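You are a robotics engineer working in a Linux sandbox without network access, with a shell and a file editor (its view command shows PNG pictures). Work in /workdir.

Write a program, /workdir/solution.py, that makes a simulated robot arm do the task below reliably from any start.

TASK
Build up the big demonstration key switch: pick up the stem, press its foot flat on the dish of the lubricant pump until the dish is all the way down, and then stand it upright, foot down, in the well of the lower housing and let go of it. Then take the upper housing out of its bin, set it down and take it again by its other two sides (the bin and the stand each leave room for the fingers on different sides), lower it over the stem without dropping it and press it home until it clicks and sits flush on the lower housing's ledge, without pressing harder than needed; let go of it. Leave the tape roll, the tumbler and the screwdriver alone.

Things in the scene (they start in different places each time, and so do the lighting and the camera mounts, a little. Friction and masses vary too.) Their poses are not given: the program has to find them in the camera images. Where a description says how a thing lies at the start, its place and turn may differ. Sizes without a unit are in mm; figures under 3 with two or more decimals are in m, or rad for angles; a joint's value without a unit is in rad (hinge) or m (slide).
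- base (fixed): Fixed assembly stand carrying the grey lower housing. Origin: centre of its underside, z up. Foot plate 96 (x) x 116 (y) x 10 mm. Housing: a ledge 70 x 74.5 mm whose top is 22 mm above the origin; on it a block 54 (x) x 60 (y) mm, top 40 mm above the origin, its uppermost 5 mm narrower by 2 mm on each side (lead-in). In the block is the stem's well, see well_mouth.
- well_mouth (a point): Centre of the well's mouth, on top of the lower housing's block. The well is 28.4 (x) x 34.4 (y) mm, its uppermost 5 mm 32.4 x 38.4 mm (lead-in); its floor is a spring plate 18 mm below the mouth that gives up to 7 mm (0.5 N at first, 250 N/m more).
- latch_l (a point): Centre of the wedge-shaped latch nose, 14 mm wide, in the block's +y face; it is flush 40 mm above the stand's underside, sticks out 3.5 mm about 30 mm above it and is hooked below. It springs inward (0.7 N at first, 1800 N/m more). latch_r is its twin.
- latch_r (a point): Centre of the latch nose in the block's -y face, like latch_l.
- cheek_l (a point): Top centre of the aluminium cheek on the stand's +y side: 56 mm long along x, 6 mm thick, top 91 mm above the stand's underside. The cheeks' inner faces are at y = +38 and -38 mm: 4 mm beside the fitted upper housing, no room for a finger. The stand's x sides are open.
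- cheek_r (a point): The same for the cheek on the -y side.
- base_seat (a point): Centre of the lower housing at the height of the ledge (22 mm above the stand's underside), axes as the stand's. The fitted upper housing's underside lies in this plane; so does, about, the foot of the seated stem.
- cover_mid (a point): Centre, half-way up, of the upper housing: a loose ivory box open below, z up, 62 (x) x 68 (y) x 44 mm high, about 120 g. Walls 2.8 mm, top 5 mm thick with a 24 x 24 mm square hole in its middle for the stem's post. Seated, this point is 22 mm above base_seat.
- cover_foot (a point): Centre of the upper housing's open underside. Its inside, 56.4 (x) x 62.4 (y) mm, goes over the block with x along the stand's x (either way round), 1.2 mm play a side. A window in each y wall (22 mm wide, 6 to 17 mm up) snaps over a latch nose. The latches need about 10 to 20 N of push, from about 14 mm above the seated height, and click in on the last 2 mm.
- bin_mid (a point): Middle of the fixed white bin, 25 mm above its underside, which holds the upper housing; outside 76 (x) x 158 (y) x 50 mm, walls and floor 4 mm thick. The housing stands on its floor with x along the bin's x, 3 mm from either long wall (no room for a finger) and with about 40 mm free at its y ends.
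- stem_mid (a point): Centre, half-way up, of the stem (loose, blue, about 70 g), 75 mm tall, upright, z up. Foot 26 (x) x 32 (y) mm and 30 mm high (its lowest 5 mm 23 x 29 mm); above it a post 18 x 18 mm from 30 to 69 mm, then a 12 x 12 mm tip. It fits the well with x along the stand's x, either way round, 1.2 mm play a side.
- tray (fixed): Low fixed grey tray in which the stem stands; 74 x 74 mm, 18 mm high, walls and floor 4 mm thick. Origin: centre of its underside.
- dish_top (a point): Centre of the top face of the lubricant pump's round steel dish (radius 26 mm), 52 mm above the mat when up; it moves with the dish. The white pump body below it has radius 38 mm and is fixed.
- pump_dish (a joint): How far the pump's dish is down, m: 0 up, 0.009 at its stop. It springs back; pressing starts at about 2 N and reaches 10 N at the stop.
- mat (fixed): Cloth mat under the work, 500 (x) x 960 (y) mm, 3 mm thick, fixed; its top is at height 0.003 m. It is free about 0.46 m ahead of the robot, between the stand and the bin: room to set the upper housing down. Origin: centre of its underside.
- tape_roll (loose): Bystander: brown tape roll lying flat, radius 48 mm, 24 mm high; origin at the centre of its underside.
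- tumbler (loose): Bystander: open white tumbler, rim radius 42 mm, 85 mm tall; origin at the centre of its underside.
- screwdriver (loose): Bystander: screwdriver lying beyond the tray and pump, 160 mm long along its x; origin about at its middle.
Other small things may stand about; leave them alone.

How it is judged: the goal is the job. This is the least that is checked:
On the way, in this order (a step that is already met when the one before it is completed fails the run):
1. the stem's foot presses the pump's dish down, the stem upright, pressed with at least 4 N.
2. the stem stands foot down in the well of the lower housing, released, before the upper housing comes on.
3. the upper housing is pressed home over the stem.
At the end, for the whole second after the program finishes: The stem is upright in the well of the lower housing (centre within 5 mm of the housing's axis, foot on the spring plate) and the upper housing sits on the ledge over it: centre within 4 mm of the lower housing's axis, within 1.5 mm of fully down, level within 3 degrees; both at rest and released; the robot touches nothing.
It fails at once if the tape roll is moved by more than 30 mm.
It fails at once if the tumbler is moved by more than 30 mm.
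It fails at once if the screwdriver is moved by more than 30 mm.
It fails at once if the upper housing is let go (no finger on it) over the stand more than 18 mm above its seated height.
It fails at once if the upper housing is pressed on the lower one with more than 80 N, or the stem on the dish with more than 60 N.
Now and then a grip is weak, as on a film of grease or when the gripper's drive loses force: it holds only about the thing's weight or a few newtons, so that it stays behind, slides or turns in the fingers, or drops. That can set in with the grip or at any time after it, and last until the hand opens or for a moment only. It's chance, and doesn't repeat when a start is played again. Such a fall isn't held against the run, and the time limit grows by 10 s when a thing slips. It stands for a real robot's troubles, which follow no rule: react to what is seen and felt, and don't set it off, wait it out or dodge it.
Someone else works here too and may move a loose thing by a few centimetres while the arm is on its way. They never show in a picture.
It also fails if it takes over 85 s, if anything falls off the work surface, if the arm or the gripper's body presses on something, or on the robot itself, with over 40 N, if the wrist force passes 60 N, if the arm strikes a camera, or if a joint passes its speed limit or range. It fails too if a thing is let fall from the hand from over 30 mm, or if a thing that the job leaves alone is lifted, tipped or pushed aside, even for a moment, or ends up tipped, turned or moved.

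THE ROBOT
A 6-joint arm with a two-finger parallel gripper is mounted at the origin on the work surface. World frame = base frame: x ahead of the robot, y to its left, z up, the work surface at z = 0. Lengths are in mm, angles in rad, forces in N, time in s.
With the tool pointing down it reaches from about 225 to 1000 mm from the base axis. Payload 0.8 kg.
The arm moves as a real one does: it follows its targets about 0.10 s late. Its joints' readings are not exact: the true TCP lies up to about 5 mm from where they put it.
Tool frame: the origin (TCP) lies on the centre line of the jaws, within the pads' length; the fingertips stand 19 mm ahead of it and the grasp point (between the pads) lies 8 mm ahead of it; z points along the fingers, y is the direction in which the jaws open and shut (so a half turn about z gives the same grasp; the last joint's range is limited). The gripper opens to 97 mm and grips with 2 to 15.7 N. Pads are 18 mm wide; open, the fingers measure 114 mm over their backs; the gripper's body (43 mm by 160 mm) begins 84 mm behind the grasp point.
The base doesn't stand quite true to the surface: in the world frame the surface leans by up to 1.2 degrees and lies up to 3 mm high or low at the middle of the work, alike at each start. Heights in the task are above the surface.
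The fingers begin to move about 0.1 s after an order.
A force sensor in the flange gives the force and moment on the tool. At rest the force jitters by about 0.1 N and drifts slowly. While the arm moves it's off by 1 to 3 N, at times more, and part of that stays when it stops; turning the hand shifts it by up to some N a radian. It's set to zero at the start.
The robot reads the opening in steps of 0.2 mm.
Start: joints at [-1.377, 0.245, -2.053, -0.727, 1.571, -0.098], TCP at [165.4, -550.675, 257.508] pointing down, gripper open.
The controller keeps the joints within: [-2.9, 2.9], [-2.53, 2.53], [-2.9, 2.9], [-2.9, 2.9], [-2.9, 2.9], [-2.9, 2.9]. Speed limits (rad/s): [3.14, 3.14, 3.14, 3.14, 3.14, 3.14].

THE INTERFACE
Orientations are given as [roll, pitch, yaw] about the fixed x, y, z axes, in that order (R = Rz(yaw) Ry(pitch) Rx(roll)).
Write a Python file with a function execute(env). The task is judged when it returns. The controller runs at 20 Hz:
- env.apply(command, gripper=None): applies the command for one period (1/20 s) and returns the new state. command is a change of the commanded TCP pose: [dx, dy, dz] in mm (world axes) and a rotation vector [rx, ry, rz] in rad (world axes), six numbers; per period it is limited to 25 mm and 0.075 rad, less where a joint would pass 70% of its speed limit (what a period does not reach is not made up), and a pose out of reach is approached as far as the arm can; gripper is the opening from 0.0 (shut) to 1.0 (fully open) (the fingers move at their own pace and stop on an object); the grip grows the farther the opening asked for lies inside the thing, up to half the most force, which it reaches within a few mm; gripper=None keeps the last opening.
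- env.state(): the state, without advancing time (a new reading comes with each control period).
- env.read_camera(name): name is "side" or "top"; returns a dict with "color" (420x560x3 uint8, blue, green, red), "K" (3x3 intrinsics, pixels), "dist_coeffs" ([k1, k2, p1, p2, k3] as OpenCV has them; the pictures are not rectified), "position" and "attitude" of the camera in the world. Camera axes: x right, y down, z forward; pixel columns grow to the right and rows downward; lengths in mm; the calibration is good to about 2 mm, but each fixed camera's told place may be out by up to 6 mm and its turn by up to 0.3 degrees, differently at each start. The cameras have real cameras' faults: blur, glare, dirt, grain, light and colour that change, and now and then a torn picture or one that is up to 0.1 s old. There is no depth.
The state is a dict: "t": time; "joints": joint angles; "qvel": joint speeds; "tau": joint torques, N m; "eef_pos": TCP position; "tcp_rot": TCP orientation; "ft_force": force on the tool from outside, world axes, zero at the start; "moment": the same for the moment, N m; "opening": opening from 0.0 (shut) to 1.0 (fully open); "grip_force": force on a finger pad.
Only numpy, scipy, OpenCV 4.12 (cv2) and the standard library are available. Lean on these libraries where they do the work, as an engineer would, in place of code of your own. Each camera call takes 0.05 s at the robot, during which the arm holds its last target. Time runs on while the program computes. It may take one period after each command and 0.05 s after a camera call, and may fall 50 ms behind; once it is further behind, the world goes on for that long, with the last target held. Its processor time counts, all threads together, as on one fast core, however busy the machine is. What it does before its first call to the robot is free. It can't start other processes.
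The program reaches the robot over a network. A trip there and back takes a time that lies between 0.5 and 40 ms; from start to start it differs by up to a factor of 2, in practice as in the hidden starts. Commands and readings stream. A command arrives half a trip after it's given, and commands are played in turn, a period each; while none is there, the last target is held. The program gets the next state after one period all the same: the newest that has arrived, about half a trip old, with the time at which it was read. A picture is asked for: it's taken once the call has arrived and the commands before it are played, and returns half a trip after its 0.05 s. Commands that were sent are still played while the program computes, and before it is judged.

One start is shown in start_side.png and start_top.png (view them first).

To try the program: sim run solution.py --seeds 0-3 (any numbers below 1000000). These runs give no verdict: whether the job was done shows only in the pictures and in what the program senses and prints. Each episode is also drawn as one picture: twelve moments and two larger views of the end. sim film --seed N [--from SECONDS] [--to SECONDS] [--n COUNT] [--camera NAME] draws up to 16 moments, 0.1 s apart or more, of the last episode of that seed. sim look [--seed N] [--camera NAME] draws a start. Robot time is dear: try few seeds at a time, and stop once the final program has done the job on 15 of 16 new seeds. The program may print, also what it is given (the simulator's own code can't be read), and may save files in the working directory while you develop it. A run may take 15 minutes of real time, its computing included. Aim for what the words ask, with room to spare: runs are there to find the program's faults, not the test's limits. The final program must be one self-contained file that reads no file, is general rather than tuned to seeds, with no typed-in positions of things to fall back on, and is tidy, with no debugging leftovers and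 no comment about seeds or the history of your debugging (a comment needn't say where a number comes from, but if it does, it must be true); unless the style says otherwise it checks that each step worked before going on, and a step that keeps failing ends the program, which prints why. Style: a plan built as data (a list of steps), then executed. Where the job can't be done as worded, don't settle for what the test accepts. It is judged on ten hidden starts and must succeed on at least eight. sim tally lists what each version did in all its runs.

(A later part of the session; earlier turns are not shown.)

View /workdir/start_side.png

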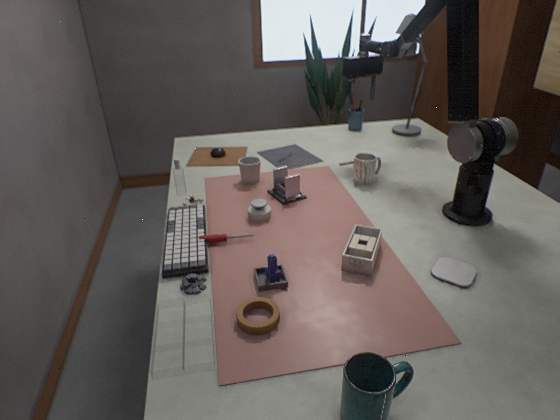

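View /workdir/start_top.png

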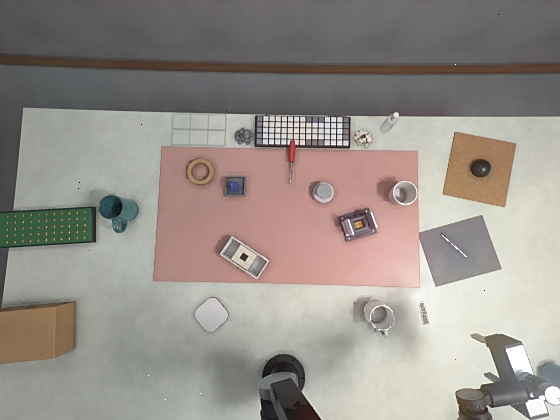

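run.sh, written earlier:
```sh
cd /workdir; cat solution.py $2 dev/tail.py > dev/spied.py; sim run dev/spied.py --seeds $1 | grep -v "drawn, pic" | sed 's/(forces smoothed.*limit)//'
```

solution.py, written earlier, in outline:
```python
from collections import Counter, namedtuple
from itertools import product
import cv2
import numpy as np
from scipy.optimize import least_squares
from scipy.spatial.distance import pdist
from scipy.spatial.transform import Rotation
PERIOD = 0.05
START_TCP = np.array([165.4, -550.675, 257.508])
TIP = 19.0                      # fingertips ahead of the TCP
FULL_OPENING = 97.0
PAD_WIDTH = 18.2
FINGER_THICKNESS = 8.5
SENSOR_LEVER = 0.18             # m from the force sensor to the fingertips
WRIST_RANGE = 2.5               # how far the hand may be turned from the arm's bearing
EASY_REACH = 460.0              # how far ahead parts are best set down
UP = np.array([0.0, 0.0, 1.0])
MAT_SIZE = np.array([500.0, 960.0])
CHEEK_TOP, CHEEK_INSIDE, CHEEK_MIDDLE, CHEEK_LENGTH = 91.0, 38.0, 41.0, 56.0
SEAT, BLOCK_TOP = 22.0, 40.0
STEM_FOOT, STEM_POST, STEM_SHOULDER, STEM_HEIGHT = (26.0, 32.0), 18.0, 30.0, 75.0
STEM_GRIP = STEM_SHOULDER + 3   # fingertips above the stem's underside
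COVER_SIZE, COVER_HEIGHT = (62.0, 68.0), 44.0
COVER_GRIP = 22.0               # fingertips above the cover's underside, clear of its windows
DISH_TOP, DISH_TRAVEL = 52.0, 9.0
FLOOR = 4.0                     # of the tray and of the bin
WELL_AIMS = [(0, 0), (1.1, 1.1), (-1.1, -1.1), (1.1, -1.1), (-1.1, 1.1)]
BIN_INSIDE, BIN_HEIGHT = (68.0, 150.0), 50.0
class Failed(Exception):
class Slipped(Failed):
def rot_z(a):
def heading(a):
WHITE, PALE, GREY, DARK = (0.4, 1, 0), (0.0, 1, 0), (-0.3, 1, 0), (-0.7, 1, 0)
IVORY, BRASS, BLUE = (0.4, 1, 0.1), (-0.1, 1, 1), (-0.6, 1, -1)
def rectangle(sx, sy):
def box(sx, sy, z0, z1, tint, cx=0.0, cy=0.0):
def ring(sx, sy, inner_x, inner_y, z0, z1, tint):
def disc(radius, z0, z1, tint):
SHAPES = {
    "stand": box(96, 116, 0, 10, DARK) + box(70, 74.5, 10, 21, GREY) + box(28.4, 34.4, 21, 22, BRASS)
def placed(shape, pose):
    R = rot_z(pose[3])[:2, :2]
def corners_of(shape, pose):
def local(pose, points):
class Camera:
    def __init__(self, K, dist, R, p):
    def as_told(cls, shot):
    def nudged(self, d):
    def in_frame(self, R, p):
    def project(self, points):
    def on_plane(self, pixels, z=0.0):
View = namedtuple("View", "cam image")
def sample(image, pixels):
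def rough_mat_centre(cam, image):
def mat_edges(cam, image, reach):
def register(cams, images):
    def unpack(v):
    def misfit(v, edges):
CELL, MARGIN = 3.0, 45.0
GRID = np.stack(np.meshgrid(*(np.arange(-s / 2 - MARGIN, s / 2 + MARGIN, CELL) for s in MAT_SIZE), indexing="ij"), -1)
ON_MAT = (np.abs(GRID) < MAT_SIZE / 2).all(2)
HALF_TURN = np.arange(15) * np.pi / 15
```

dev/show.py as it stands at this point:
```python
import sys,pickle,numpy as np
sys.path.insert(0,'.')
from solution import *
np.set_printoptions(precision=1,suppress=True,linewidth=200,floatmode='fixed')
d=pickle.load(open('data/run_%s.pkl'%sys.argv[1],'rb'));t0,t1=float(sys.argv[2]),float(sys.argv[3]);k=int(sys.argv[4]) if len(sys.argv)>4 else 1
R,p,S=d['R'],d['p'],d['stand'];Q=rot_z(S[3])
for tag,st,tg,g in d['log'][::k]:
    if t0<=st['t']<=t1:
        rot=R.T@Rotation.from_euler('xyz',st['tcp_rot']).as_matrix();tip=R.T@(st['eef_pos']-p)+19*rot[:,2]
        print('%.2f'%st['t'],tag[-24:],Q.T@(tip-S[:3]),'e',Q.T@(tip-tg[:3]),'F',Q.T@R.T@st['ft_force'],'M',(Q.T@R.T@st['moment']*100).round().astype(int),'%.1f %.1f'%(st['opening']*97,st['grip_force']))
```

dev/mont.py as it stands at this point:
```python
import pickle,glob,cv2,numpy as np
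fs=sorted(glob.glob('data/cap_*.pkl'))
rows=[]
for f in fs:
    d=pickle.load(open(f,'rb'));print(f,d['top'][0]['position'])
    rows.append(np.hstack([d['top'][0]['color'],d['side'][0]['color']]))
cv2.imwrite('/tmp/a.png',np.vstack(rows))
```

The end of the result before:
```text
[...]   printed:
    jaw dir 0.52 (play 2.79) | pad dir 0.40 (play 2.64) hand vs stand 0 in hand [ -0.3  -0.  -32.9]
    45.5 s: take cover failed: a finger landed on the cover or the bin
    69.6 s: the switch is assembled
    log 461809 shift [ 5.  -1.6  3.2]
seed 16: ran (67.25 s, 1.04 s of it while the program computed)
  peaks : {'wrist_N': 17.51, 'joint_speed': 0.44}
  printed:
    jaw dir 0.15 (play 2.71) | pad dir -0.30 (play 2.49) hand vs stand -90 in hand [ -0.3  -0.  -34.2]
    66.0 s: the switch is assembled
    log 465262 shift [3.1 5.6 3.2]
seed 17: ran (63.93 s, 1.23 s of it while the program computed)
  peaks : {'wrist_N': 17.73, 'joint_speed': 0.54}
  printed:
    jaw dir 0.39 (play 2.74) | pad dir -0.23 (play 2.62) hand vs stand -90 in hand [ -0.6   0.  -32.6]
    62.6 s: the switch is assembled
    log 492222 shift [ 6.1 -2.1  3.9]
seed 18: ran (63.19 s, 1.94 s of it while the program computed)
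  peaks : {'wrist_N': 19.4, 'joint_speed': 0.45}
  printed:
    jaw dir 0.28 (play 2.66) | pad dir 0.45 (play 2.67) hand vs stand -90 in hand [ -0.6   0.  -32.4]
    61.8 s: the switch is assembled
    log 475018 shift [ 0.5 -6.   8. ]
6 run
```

```bash
cd /workdir; cat > dev/pics.py <<'E'
import sys,pickle,numpy as np
sys.path.insert(0,'.')
from solution import *
key,name=sys.argv[1:3]
d=pickle.load(open('data/run_%s.pkl'%key,'rb'));out=[];last=(-9,'')
print({k:v.round(1) for k,v in d['scene'].items()})
for t,n,r in d['pics']:
    if n==last[1] and t-last[0]<.25: continue
    last=(t,n);u=Camera(**d['cams'][n]).project(d['scene'][name][:3]+[0,0,40]);w=int(sys.argv[3]) if len(sys.argv)>3 else 90
    a=cv2.resize(cv2.getRectSubPix(r['color'],(w,w),tuple(map(float,u))),(320,320),interpolation=cv2.INTER_CUBIC);cv2.putText(a,'%.1f'%t,(4,20),0,.7,(0,255,0),2);out.append(a)
while len(out)%5:out.append(out[0]*0)
cv2.imwrite('/tmp/a.png',np.vstack([np.hstack(out[i:i+5]) for i in range(0,len(out),5)]))
E
python3 dev/pics.py 461809 bin; python3 dev/show.py 461809 43.5 46.2 1|cut -c1-130; sim film --seed 15 --from 42.5 --to 45.6 --n 16
```

View /tmp/a.png

```text
{'stand': array([-128.8,  304. ,    0. ,    2.7]), 'bin': array([-161.9, -247.2,    0. ,    2.9]), 'cover': array([-128.1,  304.5,   36. ,    1.1]), 'pump': array([94.9, 83.6,  0. ,  0. ]), 'tray': array([  84.4, -108.4,    0. ,    0.3]), 'stem': array([-128.9,  304. ,   22. ,   -0.5])}
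43.54 hover_over/travel/follow [  87.5 -207.2  123.8] e [-14.0  40.9   1.6] F [-2.9 -1.8 -1.0] M [  4 -10   2] 91.9 0.0
43.59 hover_over/travel/follow [  95.4 -226.4  123.5] e [-13.9  40.9   1.6] F [-3.8 -2.1 -1.0] M [ 3 -9  3] 91.9 0.0
43.64 hover_over/travel/follow [ 103.3 -245.5  123.1] e [-13.8  40.8   1.7] F [-3.9 -1.7 -0.8] M [ 2 -9  3] 91.9 0.0
43.69 hover_over/travel/follow [ 111.2 -264.7  122.7] e [-13.7  40.7   1.7] F [-4.8 -1.1 -0.6] M [ 3 -8  3] 91.9 0.0
43.74 hover_over/travel/follow [ 119.1 -283.8  122.4] e [-13.6  40.7   1.7] F [-3.0 -0.2  0.9] M [ 4 -9  2] 91.9 0.0
43.79 hover_over/travel/follow [ 127.0 -303.0  122.4] e [-13.4  40.6   2.1] F [-4.3  0.5  1.3] M [ 3 -7  1] 91.9 0.0
43.84 hover_over/travel/follow [ 134.7 -322.2  122.8] e [-13.5  40.5   2.8] F [-4.1  0.1 -0.8] M [ 3 -8  3] 91.9 0.0
43.89 hover_over/travel/follow [ 141.1 -341.6  122.8] e [-14.9  40.2   3.2] F [-3.0 -0.3  1.9] M [  2 -10   3] 91.9 0.0
43.94 hover_over/travel/follow [ 147.2 -360.9  122.3] e [-16.6  40.0   3.0] F [-4.2 -0.9 -0.8] M [ 1 -6  4] 91.9 0.0
43.99 hover_over/travel/follow [ 154.6 -379.9  122.1] e [-17.0  40.1   3.2] F [-3.8 -0.2 -1.0] M [ 3 -7  3] 91.9 0.0
44.04 hover_over/travel/follow [ 162.6 -398.9  122.0] e [-16.7  40.2   3.5] F [-2.4 -1.7 -0.9] M [ 3 -8  2] 91.9 0.0
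44.09 hover_over/travel/follow [ 170.6 -417.9  121.7] e [-16.6  40.3   3.6] F [-2.5 -1.0  0.8] M [  3 -10   3] 91.9 0.0
44.14 hover_over/travel/follow [ 178.5 -436.9  121.4] e [-16.5  40.3   3.7] F [-2.5  1.0  1.0] M [ 3 -9  3] 91.9 0.0
44.19 hover_over/travel/follow [ 186.3 -455.9  121.1] e [-14.9  36.6   3.6] F [-2.8  0.1  0.3] M [ 1 -9  2] 91.9 0.0
44.24 hover_over/travel/follow [ 193.8 -473.8  120.8] e [-12.1  30.2   3.6] F [-1.7 -1.1  1.6] M [ -2 -11   2] 91.9 0.0
44.29 hover_over/travel/follow [ 200.1 -489.0  120.5] e [-8.9 22.6  3.5] F [-2.3 -2.4  1.2] M [ -3 -12   3] 91.9 0.0
44.34 hover_over/travel/follow [ 204.9 -500.8  120.3] e [-5.6 14.7  3.3] F [-2.6  0.1  0.2] M [ -5 -12   3] 91.9 0.0
44.46 each_down/rise_to/follow [ 209.9 -513.4  119.6] e [-0.6  2.0  4.6] F [-2.5 -1.0  1.4] M [  0 -10   2] 91.9 0.0
44.51 each_down/rise_to/follow [ 209.9 -514.2  118.4] e [-0.6  1.3  7.6] F [-2.7 -1.5  0.6] M [ 1 -9  1] 91.9 0.0
44.56 each_down/rise_to/follow [ 210.5 -514.3  116.4] e [-0.0  1.1 11.8] F [-2.5 -1.6  1.9] M [ 5 -7  0] 91.9 0.0
44.61 each_down/rise_to/follow [ 212.4 -514.8  113.2] e [ 1.9  0.7 16.8] F [-3.2 -0.7  1.0] M [ 3 -8  1] 91.9 0.0
44.66 each_down/rise_to/follow [ 214.6 -515.2  108.0] e [ 4.0  0.2 22.0] F [-1.7 -1.4  2.3] M [  4 -13   2] 91.9 0.0
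44.71 each_down/rise_to/follow [ 215.8 -515.5  100.3] e [ 5.3 -0.1 24.6] F [-1.9 -1.6  1.6] M [  3 -10   1] 91.9 0.0
44.76 each_down/rise_to/follow [ 215.9 -515.5   90.4] e [ 5.4 -0.1 23.0] F [-2.5  0.2  0.7] M [  2 -12   4] 91.9 0.0
44.81 each_down/rise_to/follow [ 215.3 -515.3   79.9] e [ 4.8  0.1 18.7] F [-2.2 -0.4 -0.3] M [ 2 -7  2] 91.9 0.0
44.86 each_down/rise_to/follow [ 214.5 -515.1   70.7] e [ 4.0  0.3 13.6] F [-2.3 -1.3 -0.3] M [ 4 -8  0] 91.9 0.0
44.91 each_down/rise_to/follow [ 213.9 -515.0   63.6] e [3.4 0.4 8.6] F [-1.7 -1.3 -1.0] M [ 3 -6  1] 91.9 0.0
44.96 r/reach_down/lower/creep [ 213.6 -514.9   58.9] e [3.1 0.5 5.1] F [-2.4 -1.5 -0.2] M [ 4 -9  1] 91.9 0.0
45.01 r/reach_down/lower/creep [ 213.3 -514.9   56.3] e [2.8 0.5 3.6] F [-2.1 -1.1  0.1] M [  5 -10   0] 91.9 0.0
45.06 r/reach_down/lower/creep [ 213.0 -514.9   54.9] e [2.5 0.5 3.4] F [-2.3 -1.6  0.1] M [ 5 -8  0] 91.9 0.0
45.11 r/reach_down/lower/creep [ 212.8 -514.9   53.9] e [2.3 0.5 3.6] F [-2.4 -1.3  0.7] M [ 4 -9  1] 91.9 0.0
45.16 r/reach_down/lower/creep [ 212.5 -515.1   52.9] e [2.0 0.3 3.8] F [-2.5 -0.8  1.1] M [ 3 -8  1] 91.9 0.0
45.21 r/reach_down/lower/creep [ 212.2 -515.2   51.7] e [1.7 0.2 3.8] F [-3.1 -0.6  0.4] M [ 3 -8  2] 91.9 0.0
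45.26 r/reach_down/lower/creep [ 211.9 -515.3   50.3] e [1.4 0.1 3.6] F [-2.8 -0.7  0.6] M [ 3 -8  2] 91.9 0.0
45.31 r/reach_down/lower/creep [ 211.6 -515.4   48.9] e [1.1 0.1 3.4] F [-2.7 -1.8  0.5] M [  4 -10   1] 91.9 0.0
45.36 r/reach_down/lower/creep [ 211.3 -515.4   47.5] e [0.8 0.0 3.1] F [-2.8 -1.8  0.7] M [  5 -11   1] 91.9 0.0
45.41 r/reach_down/lower/creep [ 212.2 -515.3   47.2] e [1.7 0.2 4.0] F [-12.1  -1.3  26.4] M [147 172  50] 92.1 12.4
45.46 r/reach_down/lower/creep [ 212.8 -515.1   47.2] e [ 2.2  0.3 -1.0] F [-14.9  -1.5  33.8] M [177 224  63] 91.9 16.1
45.51 er_cover/clear_hand/wait [ 212.6 -515.1   47.2] e [ 2.1  0.3 -1.0] F [-12.6  -1.4  28.0] M [147 180  52] 91.9 13.4
45.56 er_cover/clear_hand/wait [ 211.8 -515.3   47.1] e [ 1.3  0.1 -1.0] F [-8.2 -2.6 17.5] M [55 85 26] 91.9 8.4
45.61 er_cover/clear_hand/wait [ 211.6 -515.4   47.2] e [ 1.1  0.1 -1.0] F [-4.0 -3.0 13.8] M [37 24  9] 91.9 6.7
45.66 er_cover/clear_hand/wait [ 211.6 -515.4   47.2] e [ 1.1  0.0 -1.0] F [-4.1 -2.9 15.0] M [38 21  8] 91.9 7.1
45.71 er_cover/clear_hand/wait [ 211.6 -515.4   47.1] e [ 1.0  0.0 -1.0] F [-3.9 -2.0 15.1] M [60 14  7] 91.9 7.1
45.76 er_cover/clear_hand/wait [ 211.5 -515.4   47.1] e [ 1.0  0.0 -1.1] F [-3.7 -1.7 14.9] M [68 11  6] 91.9 7.1
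45.81 /clear_hand/set_gap/wait [ 211.5 -515.4   47.1] e [ 1.0  0.0 -1.1] F [-3.7 -1.6 14.9] M [68 11  6] 91.9 7.2
45.86 /clear_hand/set_gap/wait [ 211.5 -515.4   47.1] e [ 1.0  0.0 -1.1] F [-3.5 -1.7 14.9] M [68 11  6] 91.9 7.2
45.91 /clear_hand/set_gap/wait [ 211.5 -516.3   47.3] e [ 1.0 -0.9 -0.9] F [-3.9 -7.7 19.5] M [-17  31  11] 94.2 9.5
45.96 cover/clear_hand/set_gap [ 211.5 -517.2   47.3] e [ 1.0 -1.8 -0.9] F [-5.3 -8.7 22.3] M [-27  40  14] 95.9 11.2
46.01 _cover/clear_hand/follow [ 211.4 -517.5   47.3] e [ 0.9 -2.1 -3.0] F [-4.5 -7.9 19.9] M [-29  27  10] 96.5 9.8
46.06 _cover/clear_hand/follow [ 210.9 -517.2   47.4] e [ 0.4 -1.8 -7.2] F [ 0.1 -2.9  8.2] M [  0 -64 -14] 96.9 3.8
46.11 _cover/clear_hand/follow [ 209.0 -516.7   47.6] e [ -1.5  -1.3 -13.3] F [-2.4 -1.2  0.3] M [ 4 -6  1] 96.9 0.0
46.16 _cover/clear_hand/follow [ 207.4 -516.3   50.1] e [ -3.1  -0.9 -19.3] F [-2.5 -1.0 -1.1] M [ 3 -6  1] 96.9 0.0
picture: /workdir/pics/part_1_15.png
```

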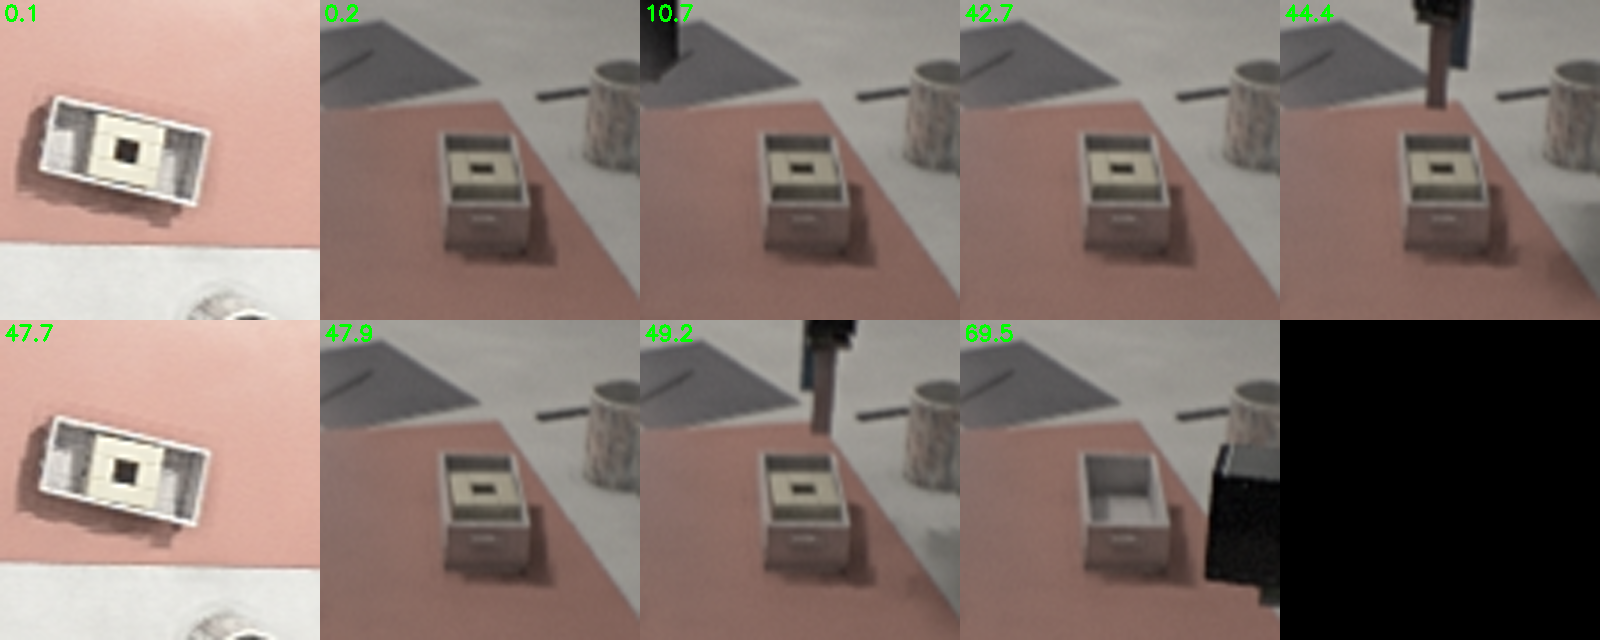

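```bash
cd /workdir && wc -l solution.py && sed -n 1,520p solution.py
```

```bash
cd /workdir && sed -n '521,$p' solution.py
```

```bash
cd /workdir && cat dev/run.sh dev/tail.py dev/show.py dev/pics.py dev/inj2.py; ls data | head -80; sim tally
```

```text
1102 solution.py
"""Assemble the demonstration key switch.

The cameras find everything to within a few millimetres; touch supplies the rest.
The stand is felt with the fingers, and each loose part is squeezed from two
directions, which centres it in the hand. PLAN, at the end, lists the steps.

All work is done in the mat's frame: origin at the middle of its top, z along its
normal, mm and rad. A thing's pose is [x, y, z of its underside, yaw].
"""
from collections import Counter, namedtuple
from itertools import product

import cv2
import numpy as np
from scipy.optimize import least_squares
from scipy.spatial.distance import pdist
from scipy.spatial.transform import Rotation

cv2.setNumThreads(1)

# ---------------------------------------------------------------- robot
PERIOD = 0.05
START_TCP = np.array([165.4, -550.675, 257.508])
TIP = 19.0                      # fingertips ahead of the TCP
FULL_OPENING = 97.0
PAD_WIDTH = 18.2
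FINGER_THICKNESS = 8.5
SENSOR_LEVER = 0.18             # m from the force sensor to the fingertips
WRIST_RANGE = 2.5               # how far the hand may be turned from the arm's bearing
EASY_REACH = 460.0              # how far ahead parts are best set down
UP = np.array([0.0, 0.0, 1.0])

# ---------------------------------------------------------------- work
MAT_SIZE = np.array([500.0, 960.0])
CHEEK_TOP, CHEEK_INSIDE, CHEEK_MIDDLE, CHEEK_LENGTH = 91.0, 38.0, 41.0, 56.0
SEAT, BLOCK_TOP = 22.0, 40.0
STEM_FOOT, STEM_POST, STEM_SHOULDER, STEM_HEIGHT = (26.0, 32.0), 18.0, 30.0, 75.0
STEM_GRIP = STEM_SHOULDER + 3   # fingertips above the stem's underside
COVER_SIZE, COVER_HEIGHT = (62.0, 68.0), 44.0
COVER_GRIP = 22.0               # fingertips above the cover's underside, clear of its windows
DISH_TOP, DISH_TRAVEL = 52.0, 9.0
FLOOR = 4.0                     # of the tray and of the bin
WELL_AIMS = [(0, 0), (1.1, 1.1), (-1.1, -1.1), (1.1, -1.1), (-1.1, 1.1)]
BIN_INSIDE, BIN_HEIGHT = (68.0, 150.0), 50.0


class Failed(Exception):
    """A step did not have the effect it should."""


class Slipped(Failed):
    """The part is no longer properly in the hand."""


def rot_z(a):
    c, s = np.cos(a), np.sin(a)
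    return np.array([[c, -s, 0], [s, c, 0], [0, 0, 1.0]])


def heading(a):
    return np.array([np.cos(a), np.sin(a), 0.0])


# ================================================================ shapes
# A shape is a list of upright prisms (outline, bottom, top, tint). A tint is
# (log brightness against the mat, unlikeness to the mat, yellowness).
WHITE, PALE, GREY, DARK = (0.4, 1, 0), (0.0, 1, 0), (-0.3, 1, 0), (-0.7, 1, 0)
IVORY, BRASS, BLUE = (0.4, 1, 0.1), (-0.1, 1, 1), (-0.6, 1, -1)


def rectangle(sx, sy):
    return np.array([[-1, -1], [1, -1], [1, 1], [-1, 1]]) * [sx / 2, sy / 2]


def box(sx, sy, z0, z1, tint, cx=0.0, cy=0.0):
    return [(rectangle(sx, sy) + [cx, cy], z0, z1, tint)]


def ring(sx, sy, inner_x, inner_y, z0, z1, tint):
    wx, wy = (sx - inner_x) / 2, (sy - inner_y) / 2
    return [prism for s in (-1, 1) for prism in box(wx, sy, z0, z1, tint, cx=s * (sx - wx) / 2)
            + box(inner_x, wy, z0, z1, tint, cy=s * (sy - wy) / 2)]


def disc(radius, z0, z1, tint):
    a = np.arange(16) * np.pi / 8
    return [(radius * np.c_[np.cos(a), np.sin(a)], z0, z1, tint)]


SHAPES = {
    "stand": box(96, 116, 0, 10, DARK) + box(70, 74.5, 10, 21, GREY) + box(28.4, 34.4, 21, 22, BRASS)
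    + ring(54, 60, 28.4, 34.4, 21, 35, GREY) + ring(50, 56, 32.4, 38.4, 35, 40, GREY)
    + box(56, 6, 10, 91, PALE, cy=41) + box(56, 6, 10, 91, PALE, cy=-41),
    "bin": box(68, 150, 0, 4, GREY) + ring(76, 158, 68, 150, 0, 50, WHITE),
    "cover": box(40, 40, 33, 34, DARK) + ring(62, 68, 40, 40, 0, 34, IVORY) + ring(62, 68, 24, 24, 34, 44, IVORY),
    "pump": disc(38, 0, 30, WHITE) + disc(14, 30, 47, GREY) + disc(26, 47, 52, PALE),
    "tumbler": disc(34, 0, 60, PALE) + disc(42, 60, 84, WHITE) + disc(35, 84, 85, PALE),
    "tray": box(66, 66, 0, 4, GREY) + ring(74, 74, 66, 66, 0, 18, GREY),
    "stem": box(23, 29, 0, 5, BLUE) + box(26, 32, 5, 30, BLUE) + box(18, 18, 30, 69, BLUE) + box(12, 12, 69, 75, BLUE),
    # on its side, with the origin under the shoulder and the post along x
    "lying stem": box(30, 29, 0, 29, BLUE, cx=-15) + box(39, 18, 5, 24, BLUE, cx=19.5) + box(6, 12, 8, 21, BLUE, cx=42),
}


def placed(shape, pose):
    R = rot_z(pose[3])[:2, :2]
    return [(c @ R.T + pose[:2], z0 + pose[2], z1 + pose[2], tint) for c, z0, z1, tint in SHAPES[shape]]


def corners_of(shape, pose):
    return np.vstack([np.c_[c, np.full(len(c), z)] for c, z0, z1, _ in placed(shape, pose) for z in (z0, z1)])


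def local(pose, points):
    """Points given in a thing's frame, in the mat's."""
    return np.asarray(points, float) @ rot_z(pose[3]).T + pose[:3]


# ================================================================ cameras
class Camera:
    """Pinhole camera with lens distortion, at rotation R and place p."""

    def __init__(self, K, dist, R, p):
        self.K, self.dist, self.R, self.p = K, dist, R, p

    @classmethod
    def as_told(cls, shot):
        R = Rotation.from_euler("xyz", shot["attitude"]).as_matrix()
        return cls(np.array(shot["K"], float), np.array(shot["dist_coeffs"], float), R, np.array(shot["position"]))

    def nudged(self, d):
        return Camera(self.K, self.dist, Rotation.from_rotvec(d[3:]).as_matrix() @ self.R, self.p + d[:3])

    def in_frame(self, R, p):
        return Camera(self.K, self.dist, R.T @ self.R, R.T @ (self.p - p))

    def project(self, points):
        """As cv2.projectPoints, without the cost of its Jacobian."""
        q = (np.asarray(points, float) - self.p) @ self.R
        x, y = q[..., 0] / q[..., 2], q[..., 1] / q[..., 2]
        k1, k2, p1, p2, k3 = self.dist
        r2 = x * x + y * y
        radial = 1 + r2 * (k1 + r2 * (k2 + r2 * k3))
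        u = x * radial + 2 * p1 * x * y + p2 * (r2 + 2 * x * x)
        v = y * radial + p1 * (r2 + 2 * y * y) + 2 * p2 * x * y
        return np.stack([self.K[0, 0] * u + self.K[0, 2], self.K[1, 1] * v + self.K[1, 2]], -1)

    def on_plane(self, pixels, z=0.0):
        n = cv2.undistortPoints(np.asarray(pixels, float).reshape(-1, 1, 2), self.K, self.dist).reshape(-1, 2)
        rays = np.c_[n, np.ones(len(n))] @ self.R.T
        return self.p + rays * ((z - self.p[2]) / rays[:, 2])[:, None]


View = namedtuple("View", "cam image")


def sample(image, pixels):
    pixels = pixels.astype(np.float32)
    return cv2.remap(image, pixels[..., 0], pixels[..., 1], cv2.INTER_LINEAR, borderMode=cv2.BORDER_REPLICATE)


def rough_mat_centre(cam, image):
    """Where a red rectangle of the mat's size fits the top picture best, within the arm's reach."""
    _, g, r = cv2.split(cv2.GaussianBlur(image, (0, 0), 1.5))
    cell, border = 5.0, 8
    grid = np.stack(np.meshgrid(np.arange(0, 1100, cell), np.arange(-800, 800, cell), [0], indexing="ij"), -1)[:, :, 0]
    red = sample(np.clip((r - g) / (r + g + 10), 0, 0.12), cam.project(grid))
    template = np.pad(np.ones((MAT_SIZE / cell).astype(int), np.float32), border)
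    _, score, _, (j, i) = cv2.minMaxLoc(cv2.matchTemplate(red, template, cv2.TM_CCOEFF_NORMED))
    if score < 0.3:
        raise Failed("the mat is not in the top picture")
    return grid[i + border, j + border, :2] + (MAT_SIZE - cell) / 2


def mat_edges(cam, image, reach):
    """Points of the mat's rim, the pixels they are seen at, and the edge's normal there."""
    along = np.linspace(-0.96, 0.96, 40)[:, None]
    sides = [np.array(n, float) for n in ((1, 0, 0), (-1, 0, 0), (0, 1, 0), (0, -1, 0))]
    points = np.vstack([(n + along * np.cross(UP, n)) * np.r_[MAT_SIZE / 2, 0] for n in sides])
    outward = np.repeat(sides, len(along), 0)
    points[((cam.p - points) * outward).sum(1) > 0, 2] = -3.0   # a side facing the camera ends at its lower edge
    px = cam.project(points)
    t = cam.project(points + np.cross(UP, outward)) - px
    normal = np.c_[t[:, 1], -t[:, 0]] / np.linalg.norm(t, axis=1)[:, None]
    normal *= np.sign(((cam.project(points + outward) - px) * normal).sum(1))[:, None]
    steps = np.arange(-reach - 1, reach + 1.01, 0.25)
    red = cv2.GaussianBlur(image[..., 2] - image[..., 1], (0, 0), 1.0)
    profile = sample(red, px[:, None] + steps[None, :, None] * normal[:, None])
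    fall = profile[:, :-8] - profile[:, 8:]
    peak = fall.max(1)
    weight = np.maximum(fall - 0.7 * peak[:, None], 0) + 1e-9
    shift = weight @ steps[4:-4] / weight.sum(1)
    good = (peak > 0.5 * np.median(peak)) & (px > 3).all(1) & (px < np.array(red.shape[::-1]) - 4).all(1)
    return points[good], (px + shift[:, None] * normal)[good], normal[good]


def register(cams, images):
    """Fit the mat's pose, and small corrections to both cameras, to the mat's edges.

    Returns the mat's rotation and place in the world, and the cameras in the mat's frame.
    """
    start = np.r_[rough_mat_centre(cams["top"], images["top"]), 3.0, np.zeros(15)]
    sigma = np.r_[100, 100, 3, 0.02, 0.02, 0.2, np.tile([3, 3, 3, 0.0025, 0.0025, 0.0025], 2)]

    def unpack(v):
        R = Rotation.from_euler("xyz", v[3:6]).as_matrix()
        return R, v[:3], {n: cams[n].nudged(d).in_frame(R, v[:3]) for n, d in zip(cams, v[6:].reshape(2, 6))}

    def misfit(v, edges):
        fitted = unpack(v)[2]
        e = np.concatenate([((fitted[n].project(p) - px) * normal).sum(1) for n, (p, px, normal) in edges.items()]) / 0.5
        return np.r_[e / (1 + e * e) ** 0.25, (v - start) / sigma]

    v = start
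    for reach in (9, 4, 2.5):
        edges = {n: mat_edges(cam, images[n], reach) for n, cam in unpack(v)[2].items()}
        result = least_squares(misfit, v, x_scale=sigma, max_nfev=6, args=(edges,))
        v = result.x
    if np.median(np.abs(result.fun)) > 0.8:
        raise Failed("the cameras do not agree on where the mat is")
    return unpack(v)


# ================================================================ rough search in plan views of the mat
CELL, MARGIN = 3.0, 45.0
GRID = np.stack(np.meshgrid(*(np.arange(-s / 2 - MARGIN, s / 2 + MARGIN, CELL) for s in MAT_SIZE), indexing="ij"), -1)
ON_MAT = (np.abs(GRID) < MAT_SIZE / 2).all(2)
HALF_TURN = np.arange(15) * np.pi / 15


def plan_view(cam, image, z):
    """The picture resampled on GRID at height z."""
    return sample(image, cam.project(np.dstack([GRID, np.full(GRID.shape[:2], z)])))


def tints_of(view, z=0.0):
    """Tints on GRID at height z, judged against the mat's colour nearby."""
    rim = int(MARGIN / CELL) + 4
    inner = plan_view(view.cam, view.image, 0.0)[rim:-rim, rim:-rim].astype(np.uint8)
    mat = cv2.medianBlur(cv2.copyMakeBorder(inner, *[rim + 40] * 4, cv2.BORDER_REFLECT), 71)[40:-40, 40:-40]

    def colour(image):
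        b, g, r = cv2.split(np.log(image + np.float32(8)))
        return np.array([g, r - g, g - b])

    mat = colour(cv2.GaussianBlur(mat.astype(np.float32), (0, 0), 4))
    bright, red, yellow = colour(plan_view(view.cam, view.image, z)) - mat
    # shadows on an overexposed mat look redder than the mat, so only a large gain in red counts
    unlike = np.hypot(np.maximum(-red / np.maximum(mat[1], 0.1), 3 * (red - 0.3)).clip(0), yellow / 0.3)
    return np.dstack([np.clip(bright, -0.9, 0.5), np.clip(unlike, 0, 1), np.clip(yellow / 0.4, -1, 1)])


def near(pose, radius):
    return np.linalg.norm(GRID - pose[:2], axis=2) < radius


def cells_of(points):
    """Points on the mat as pixels of a plan view."""
    return ((points[:, 1::-1] - GRID[0, 0, ::-1]) / CELL).round().astype(np.int32)


def prisms_of(parts, pose):
    return sorted((p for shape, z in parts for p in placed(shape, pose + [0, 0, z, 0])), key=lambda p: p[2])


def likeness(cam, tints, parts, pose):
    """How well parts at pose, drawn in perspective in their usual tints, match a plan view at the mat's height."""
    drawing = np.zeros_like(tints)
    for outline, z0, z1, tint in prisms_of(parts, pose):
        low, high = (cells_of(cam.p[:2] + (outline - cam.p[:2]) * cam.p[2] / (cam.p[2] - z)) for z in (z0, z1))
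        cv2.fillConvexPoly(drawing, cv2.convexHull(np.vstack([low, high])), (tint[0] - 0.3, *tint[1:]))
        cv2.fillConvexPoly(drawing, high, tint)
    area = (cv2.dilate(drawing[..., 1], np.ones((13, 13), np.uint8)) > 0) & ON_MAT
    a, b = (v - v.mean(0) for v in (cv2.GaussianBlur(drawing, (0, 0), 1.2)[area], tints[area]))
    return (a * b).sum() / (np.linalg.norm(a) * np.linalg.norm(b) + 1e-6)


def search(views, parts, height, yaws, allowed):
    """Likely (score, pose) of parts, a list of (shape, z), best first: matched from the top, vetted from the side."""
    top, side = views
    plan, side_tints = tints_of(top, height), tints_of(side)
    scores = []
    for yaw in yaws:
        prisms = prisms_of(parts, np.array([0, 0, 0, yaw]))
        half = np.ceil(np.abs(np.vstack([p[0] for p in prisms])).max(0) / CELL).astype(int) + 3
        size = 2 * half + 1
        fine = np.zeros((*size * 3, 3), np.float32)
        for outline, _, _, tint in prisms:
            cv2.fillConvexPoly(fine, ((outline / CELL + half) * 3 + 1).round().astype(np.int32)[:, ::-1].copy(), tint)
        template = cv2.GaussianBlur(cv2.resize(fine, tuple(size[::-1]), interpolation=cv2.INTER_AREA), (0, 0), 1.0)
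        padded = cv2.copyMakeBorder(plan, half[0], half[0], half[1], half[1], cv2.BORDER_REPLICATE)
        scores.append(cv2.matchTemplate(padded, template, cv2.TM_CCOEFF_NORMED))
    scores = np.where(allowed, scores, -1)
    found = []
    for _ in range(5):
        k, i, j = np.unravel_index(scores.argmax(), scores.shape)
        pose = np.r_[GRID[i, j], 0, yaws[k]]
        found.append(((scores[k, i, j] + likeness(side.cam, side_tints, parts, pose)) / 2, pose))
        scores[:, near(pose, 35)] = -1
    return sorted(found, key=lambda f: -f[0])


def best_layout(choices):
    """One match from each list, with the best total score and no two in the same place."""
    for layout in sorted(product(*choices), key=lambda matches: -sum(score for score, _ in matches)):
        if pdist([pose[:2] for _, pose in layout]).min() > 65:
            return layout
    raise Failed("the things on the mat cannot be told apart")


# ================================================================ fine fit
class Sketch:
    """Draws the scene around some things as flat faces, and fits the faces' colours to a picture.

    A scene is a dict of shape name to pose.
    """

    FINE = 4                                # drawn this many times finer than the picture
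    BLUR = 0.7
    LIKENESS = np.array([0.3, 8.0, 8.0])    # faces of one material differ in brightness, hardly in hue

    def __init__(self, view, scenes, names, margin=6):
        self.cam, self.names = view.cam, names
        px = self.cam.project(np.vstack([corners_of(n, scene[n]) for scene in scenes for n in names if n in scene]))
        self.origin = np.maximum(px.min(0).astype(int) - margin, 0)
        end = np.minimum(px.max(0).astype(int) + margin + 2, view.image.shape[1::-1])
        self.size = tuple(int(s) for s in end - self.origin)
        window = view.image[self.origin[1]:end[1], self.origin[0]:end[0]]
        b, g, r = cv2.split(cv2.GaussianBlur(window, (0, 0), 0.6) + 15)
        self.photo = np.dstack([9 * (b + g + r) / np.median(b + g + r), 20 * (r - g) / (r + g), 20 * (g - b) / (g + b)])
        self.list_faces(scenes[0])

    def list_faces(self, scene):
        """List the visible faces in painter's order: layer by layer upward, far sides first, tops last."""
        prisms = []
        for name, pose in scene.items():
            px = self.cam.project(corners_of(name, pose)) - self.origin
            if (px.max(0) > 0).all() and (px.min(0) < self.size).all():
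                prisms += [(name, *prism) for prism in SHAPES[name]]
        levels = np.unique([scene[name][2] + z for name, _, z0, z1, _ in prisms for z in (z0, z1)])
        faces, materials = [], []
        for name, outline, z0, z1, tint in prisms:
            pose = scene[name]
            outline = outline - 0.3 * np.sign(outline - outline.mean(0))    # filled polygons come out a little fat
            eye = (rot_z(-pose[3]) @ (self.cam.p - pose[:3]))[:2]
            cuts = levels[(levels >= z0 + pose[2]) & (levels <= z1 + pose[2])]
            for a, b in zip(outline, np.roll(outline, -1, 0)):
                if (b[1] - a[1]) * (eye[0] - a[0]) > (b[0] - a[0]) * (eye[1] - a[1]):
                    materials.append((name, tint))
                    far = np.hypot(*((a + b) / 2 - eye))
                    faces += [((hi, -far), name, len(materials), np.c_[[a, b, b, a], np.array([lo, lo, hi, hi]) - pose[2]])
                              for lo, hi in zip(cuts, cuts[1:])]
            materials.append((name, tint))
            faces.append(((cuts[-1], 0), name, len(materials), np.c_[outline, np.full(len(outline), z1)]))
        faces.sort(key=lambda f: f[0])
        self.labels = [f[2] for f in faces]
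        self.points = np.vstack([f[3] for f in faces])
        self.owners = np.array([f[1] for f in faces for _ in f[3]])
        self.ends = np.cumsum([0] + [len(f[3]) for f in faces])
        self.is_subject = np.array([False] + [name in self.names for name, _ in materials])
        kinds = np.array([materials.index(m) for m in materials])
        same = kinds[:, None] == kinds
        self.spread = np.eye(len(kinds)) - 0.999 * same / same.sum(1)
        self.rows = {name: self.owners == name for name in {f[1] for f in faces}}

    def draw(self, scene):
        """Picture of face labels, 0 where there is none."""
        points = np.empty_like(self.points)
        for name, rows in self.rows.items():
            points[rows] = local(scene[name], self.points[rows])
        px = np.round(((self.cam.project(points) - self.origin + 0.5) * self.FINE - 0.5) * 16).astype(np.int32)
        canvas = np.zeros((self.size[1] * self.FINE, self.size[0] * self.FINE), np.uint8)
        for label, a, b in zip(self.labels, self.ends, self.ends[1:]):
            cv2.fillConvexPoly(canvas, px[a:b], label, cv2.LINE_8, 4)
        return canvas

    def soften(self, fine):
        coarse = cv2.resize(fine.astype(np.float32, copy=False), self.size, interpolation=cv2.INTER_AREA)
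        return cv2.GaussianBlur(coarse, (0, 0), self.BLUR)

    def frame(self, scenes):
        """Choose the pixels to compare, and guess the background there from its surroundings."""
        covered = subject = False
        for scene in scenes:
            if len(scenes) > 1:
                self.list_faces(scene)
            canvas = self.draw(scene)
            covered = covered | (self.soften(canvas > 0) > 0.04)
            subject = subject | (self.soften(self.is_subject[canvas]) > 0.04)
        self.used = cv2.dilate(subject.astype(np.uint8), np.ones((3, 3), np.uint8)) > 0
        free = (~covered).astype(np.float32)
        total, weight = 1e-6 * self.photo.mean((0, 1)), 1e-6
        for sigma, share in ((1.2, 1.0), (4.0, 0.01)):
            total = total + share * cv2.GaussianBlur(self.photo * free[..., None], (0, 0), sigma)
            weight = weight + share * cv2.GaussianBlur(free, (0, 0), sigma)[..., None]
        self.background = (total / weight)[self.used]

    def compare(self, scene):
        """Fit the faces' colours and return the robust cost that remains."""
        (w, h), count = self.size, len(self.is_subject)
        cell = (np.arange(h).repeat(self.FINE)[:, None] * w + np.arange(w).repeat(self.FINE)) * count
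        shares = np.bincount((cell + self.draw(scene)).ravel(), minlength=w * h * count).astype(np.float32)
        shares = cv2.GaussianBlur(shares.reshape(h, w, -1) / self.FINE ** 2, (0, 0), self.BLUR)[self.used]
        self.shares = shares[:, 1:]
        target = self.photo[self.used] - shares[:, :1] * self.background
        self.weight = np.ones_like(target)
        for _ in range(2):
            weighted = self.shares.T * self.weight.T[:, None]
            self.solver = np.linalg.inv(weighted @ self.shares + self.LIKENESS[:, None, None] * self.spread) @ weighted
            colours = (self.solver @ target.T[..., None])[..., 0].T
            self.error = target - self.shares @ colours
            self.weight = 1 / (1 + self.error ** 2)
        self.palette = np.vstack([[0, 0, 0, 1], np.c_[colours, np.zeros(len(colours))]]).astype(np.float32)
        return np.log1p(self.error ** 2).sum() + (self.LIKENESS * colours * (self.spread @ colours)).sum()

    def paint(self, scene):
        soft = self.soften(self.palette.take(self.draw(scene), 0))[self.used]
        return soft[:, :3] + soft[:, 3:] * self.background

    def normal_equations(self, scene, steps):
        self.frame([scene])
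        self.compare(scene)
        J = np.stack([self.paint(moved(scene, n, d)) - self.paint(moved(scene, n, -d)) for n, d in steps]) / 2
        J -= (self.shares @ (self.solver @ J.T)).T      # less what a change of colours would explain
        weighted = (J * self.weight).reshape(len(J), -1)
        return weighted @ J.reshape(len(J), -1).T, weighted @ self.error.ravel()


def moved(scene, name, change):
    return {**scene, name: scene[name] + change}


def fit(views, scene, names, rounds=8):
    """The scene with the named things' places and yaws refined against the views (Gauss-Newton)."""
    steps = []
    for name in names:
        radius = max(np.linalg.norm(prism[0], axis=1).max() for prism in SHAPES[name])
        changes = np.diag([1.5, 1.5, 0, 1.8 / radius])[[0, 1] if name == "pump" else [0, 1, 3]]
        steps += [(name, change) for change in changes]
    sketches = [Sketch(view, [scene], names) for view in views]
    for _ in range(rounds):
        H, g = map(sum, zip(*(sketch.normal_equations(scene, steps) for sketch in sketches)))
        amounts = np.clip(1.3 * np.linalg.solve(H + 0.05 * np.eye(len(g)), g), -2, 2)
        for amount, (name, change) in zip(amounts, steps):
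            scene = moved(scene, name, amount * change)
        if np.abs(amounts).max() < 0.1:
            break
    return scene


def best_of(views, scenes, names):
    """The one of several scenes, differing in the named things, that explains the views best."""
    costs = np.zeros(len(scenes))
    for view in views:
        sketch = Sketch(view, scenes, names)
        sketch.frame(scenes)
        for k, scene in enumerate(scenes):
            sketch.list_faces(scene)
            costs[k] += sketch.compare(scene)
    return scenes[costs.argmin()]


def fit_turned(views, scene, name, turns):
    """Fit a thing whose yaw may be out by about any of the given turns."""
    return fit(views, best_of(views, [moved(scene, name, [0, 0, 0, a]) for a in turns], [name]), [name])


def blueness(image):
    b, g, r = cv2.split(cv2.GaussianBlur(image, (0, 0), 0.7) + 10)
    return (b - np.maximum(g, r)) / b


def blue_spot(top, allowed):
    """Middle of the bluest stem-sized patch in the top view."""
    blue = cv2.GaussianBlur(plan_view(top.cam, blueness(top.image), 30), (0, 0), 2.0)
    _, peak, _, (j, i) = cv2.minMaxLoc(blue, allowed.astype(np.uint8))
    if peak < 0.04:
        raise Failed("the stem is not in the top picture")
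    return GRID[(blue >= 0.4 * peak) & near(GRID[i, j], 60)].mean(0)


def shows_stem(view, pose):
    """Whether the top of the stem's post is seen where pose puts it."""
    points = local(pose, [[[0, 0, z] for z in (66, 69, 72)]])
    return np.median(sample(blueness(view.image), view.cam.project(points))) > 0.12


def shows_cover(view, pose):
    """Whether the cover's dark hole, and its bright top around it, are seen where pose puts them."""
    points = local(pose, [np.c_[np.vstack([[0, 0], rectangle(44, 48)]), np.full(5, COVER_HEIGHT)]])
    hole, *top = sample(view.image[..., 1], view.cam.project(points))[0]
    return hole < 0.72 * np.median(top)


def is_bright_top(top, pose):
    """Whether the top view is as bright as the cover's top, not as dark as the stand, where pose puts the cover."""
    j, i = cells_of(local(pose, np.c_[rectangle(46, 30), np.zeros(4)])).T
    return np.median(tints_of(top, pose[2] + COVER_HEIGHT)[i, j, 0]) > 0.0


# ================================================================ arm
class Arm:
    """Moves the hand in the mat's frame. A hand pose is [x, y, z of the fingertips, yaw, pitch].

    At yaw 0 the jaws shut along y. Pitch swings the fingers about the jaws' axis.
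    """

    SPEED, LIFT_SPEED, TURN_SPEED, JOINT_SPEED = 420.0, 220.0, 1.4, 1.9
    SMOOTHING = 5                           # periods over which speed changes are spread

    def __init__(self, env, R, p):
        self.env, self.R, self.p = env, R, p
        self.base = -R.T @ p
        self.gap = FULL_OPENING
        self.held = None                    # width of the part in the hand
        self.unloaded = np.zeros(3)
        self.read(env.state())
        self.sent = R.T @ (START_TCP - p), self.rot
        self.target = np.r_[self.tip, np.arctan2(self.rot[1, 0], self.rot[0, 0]), 0]
```

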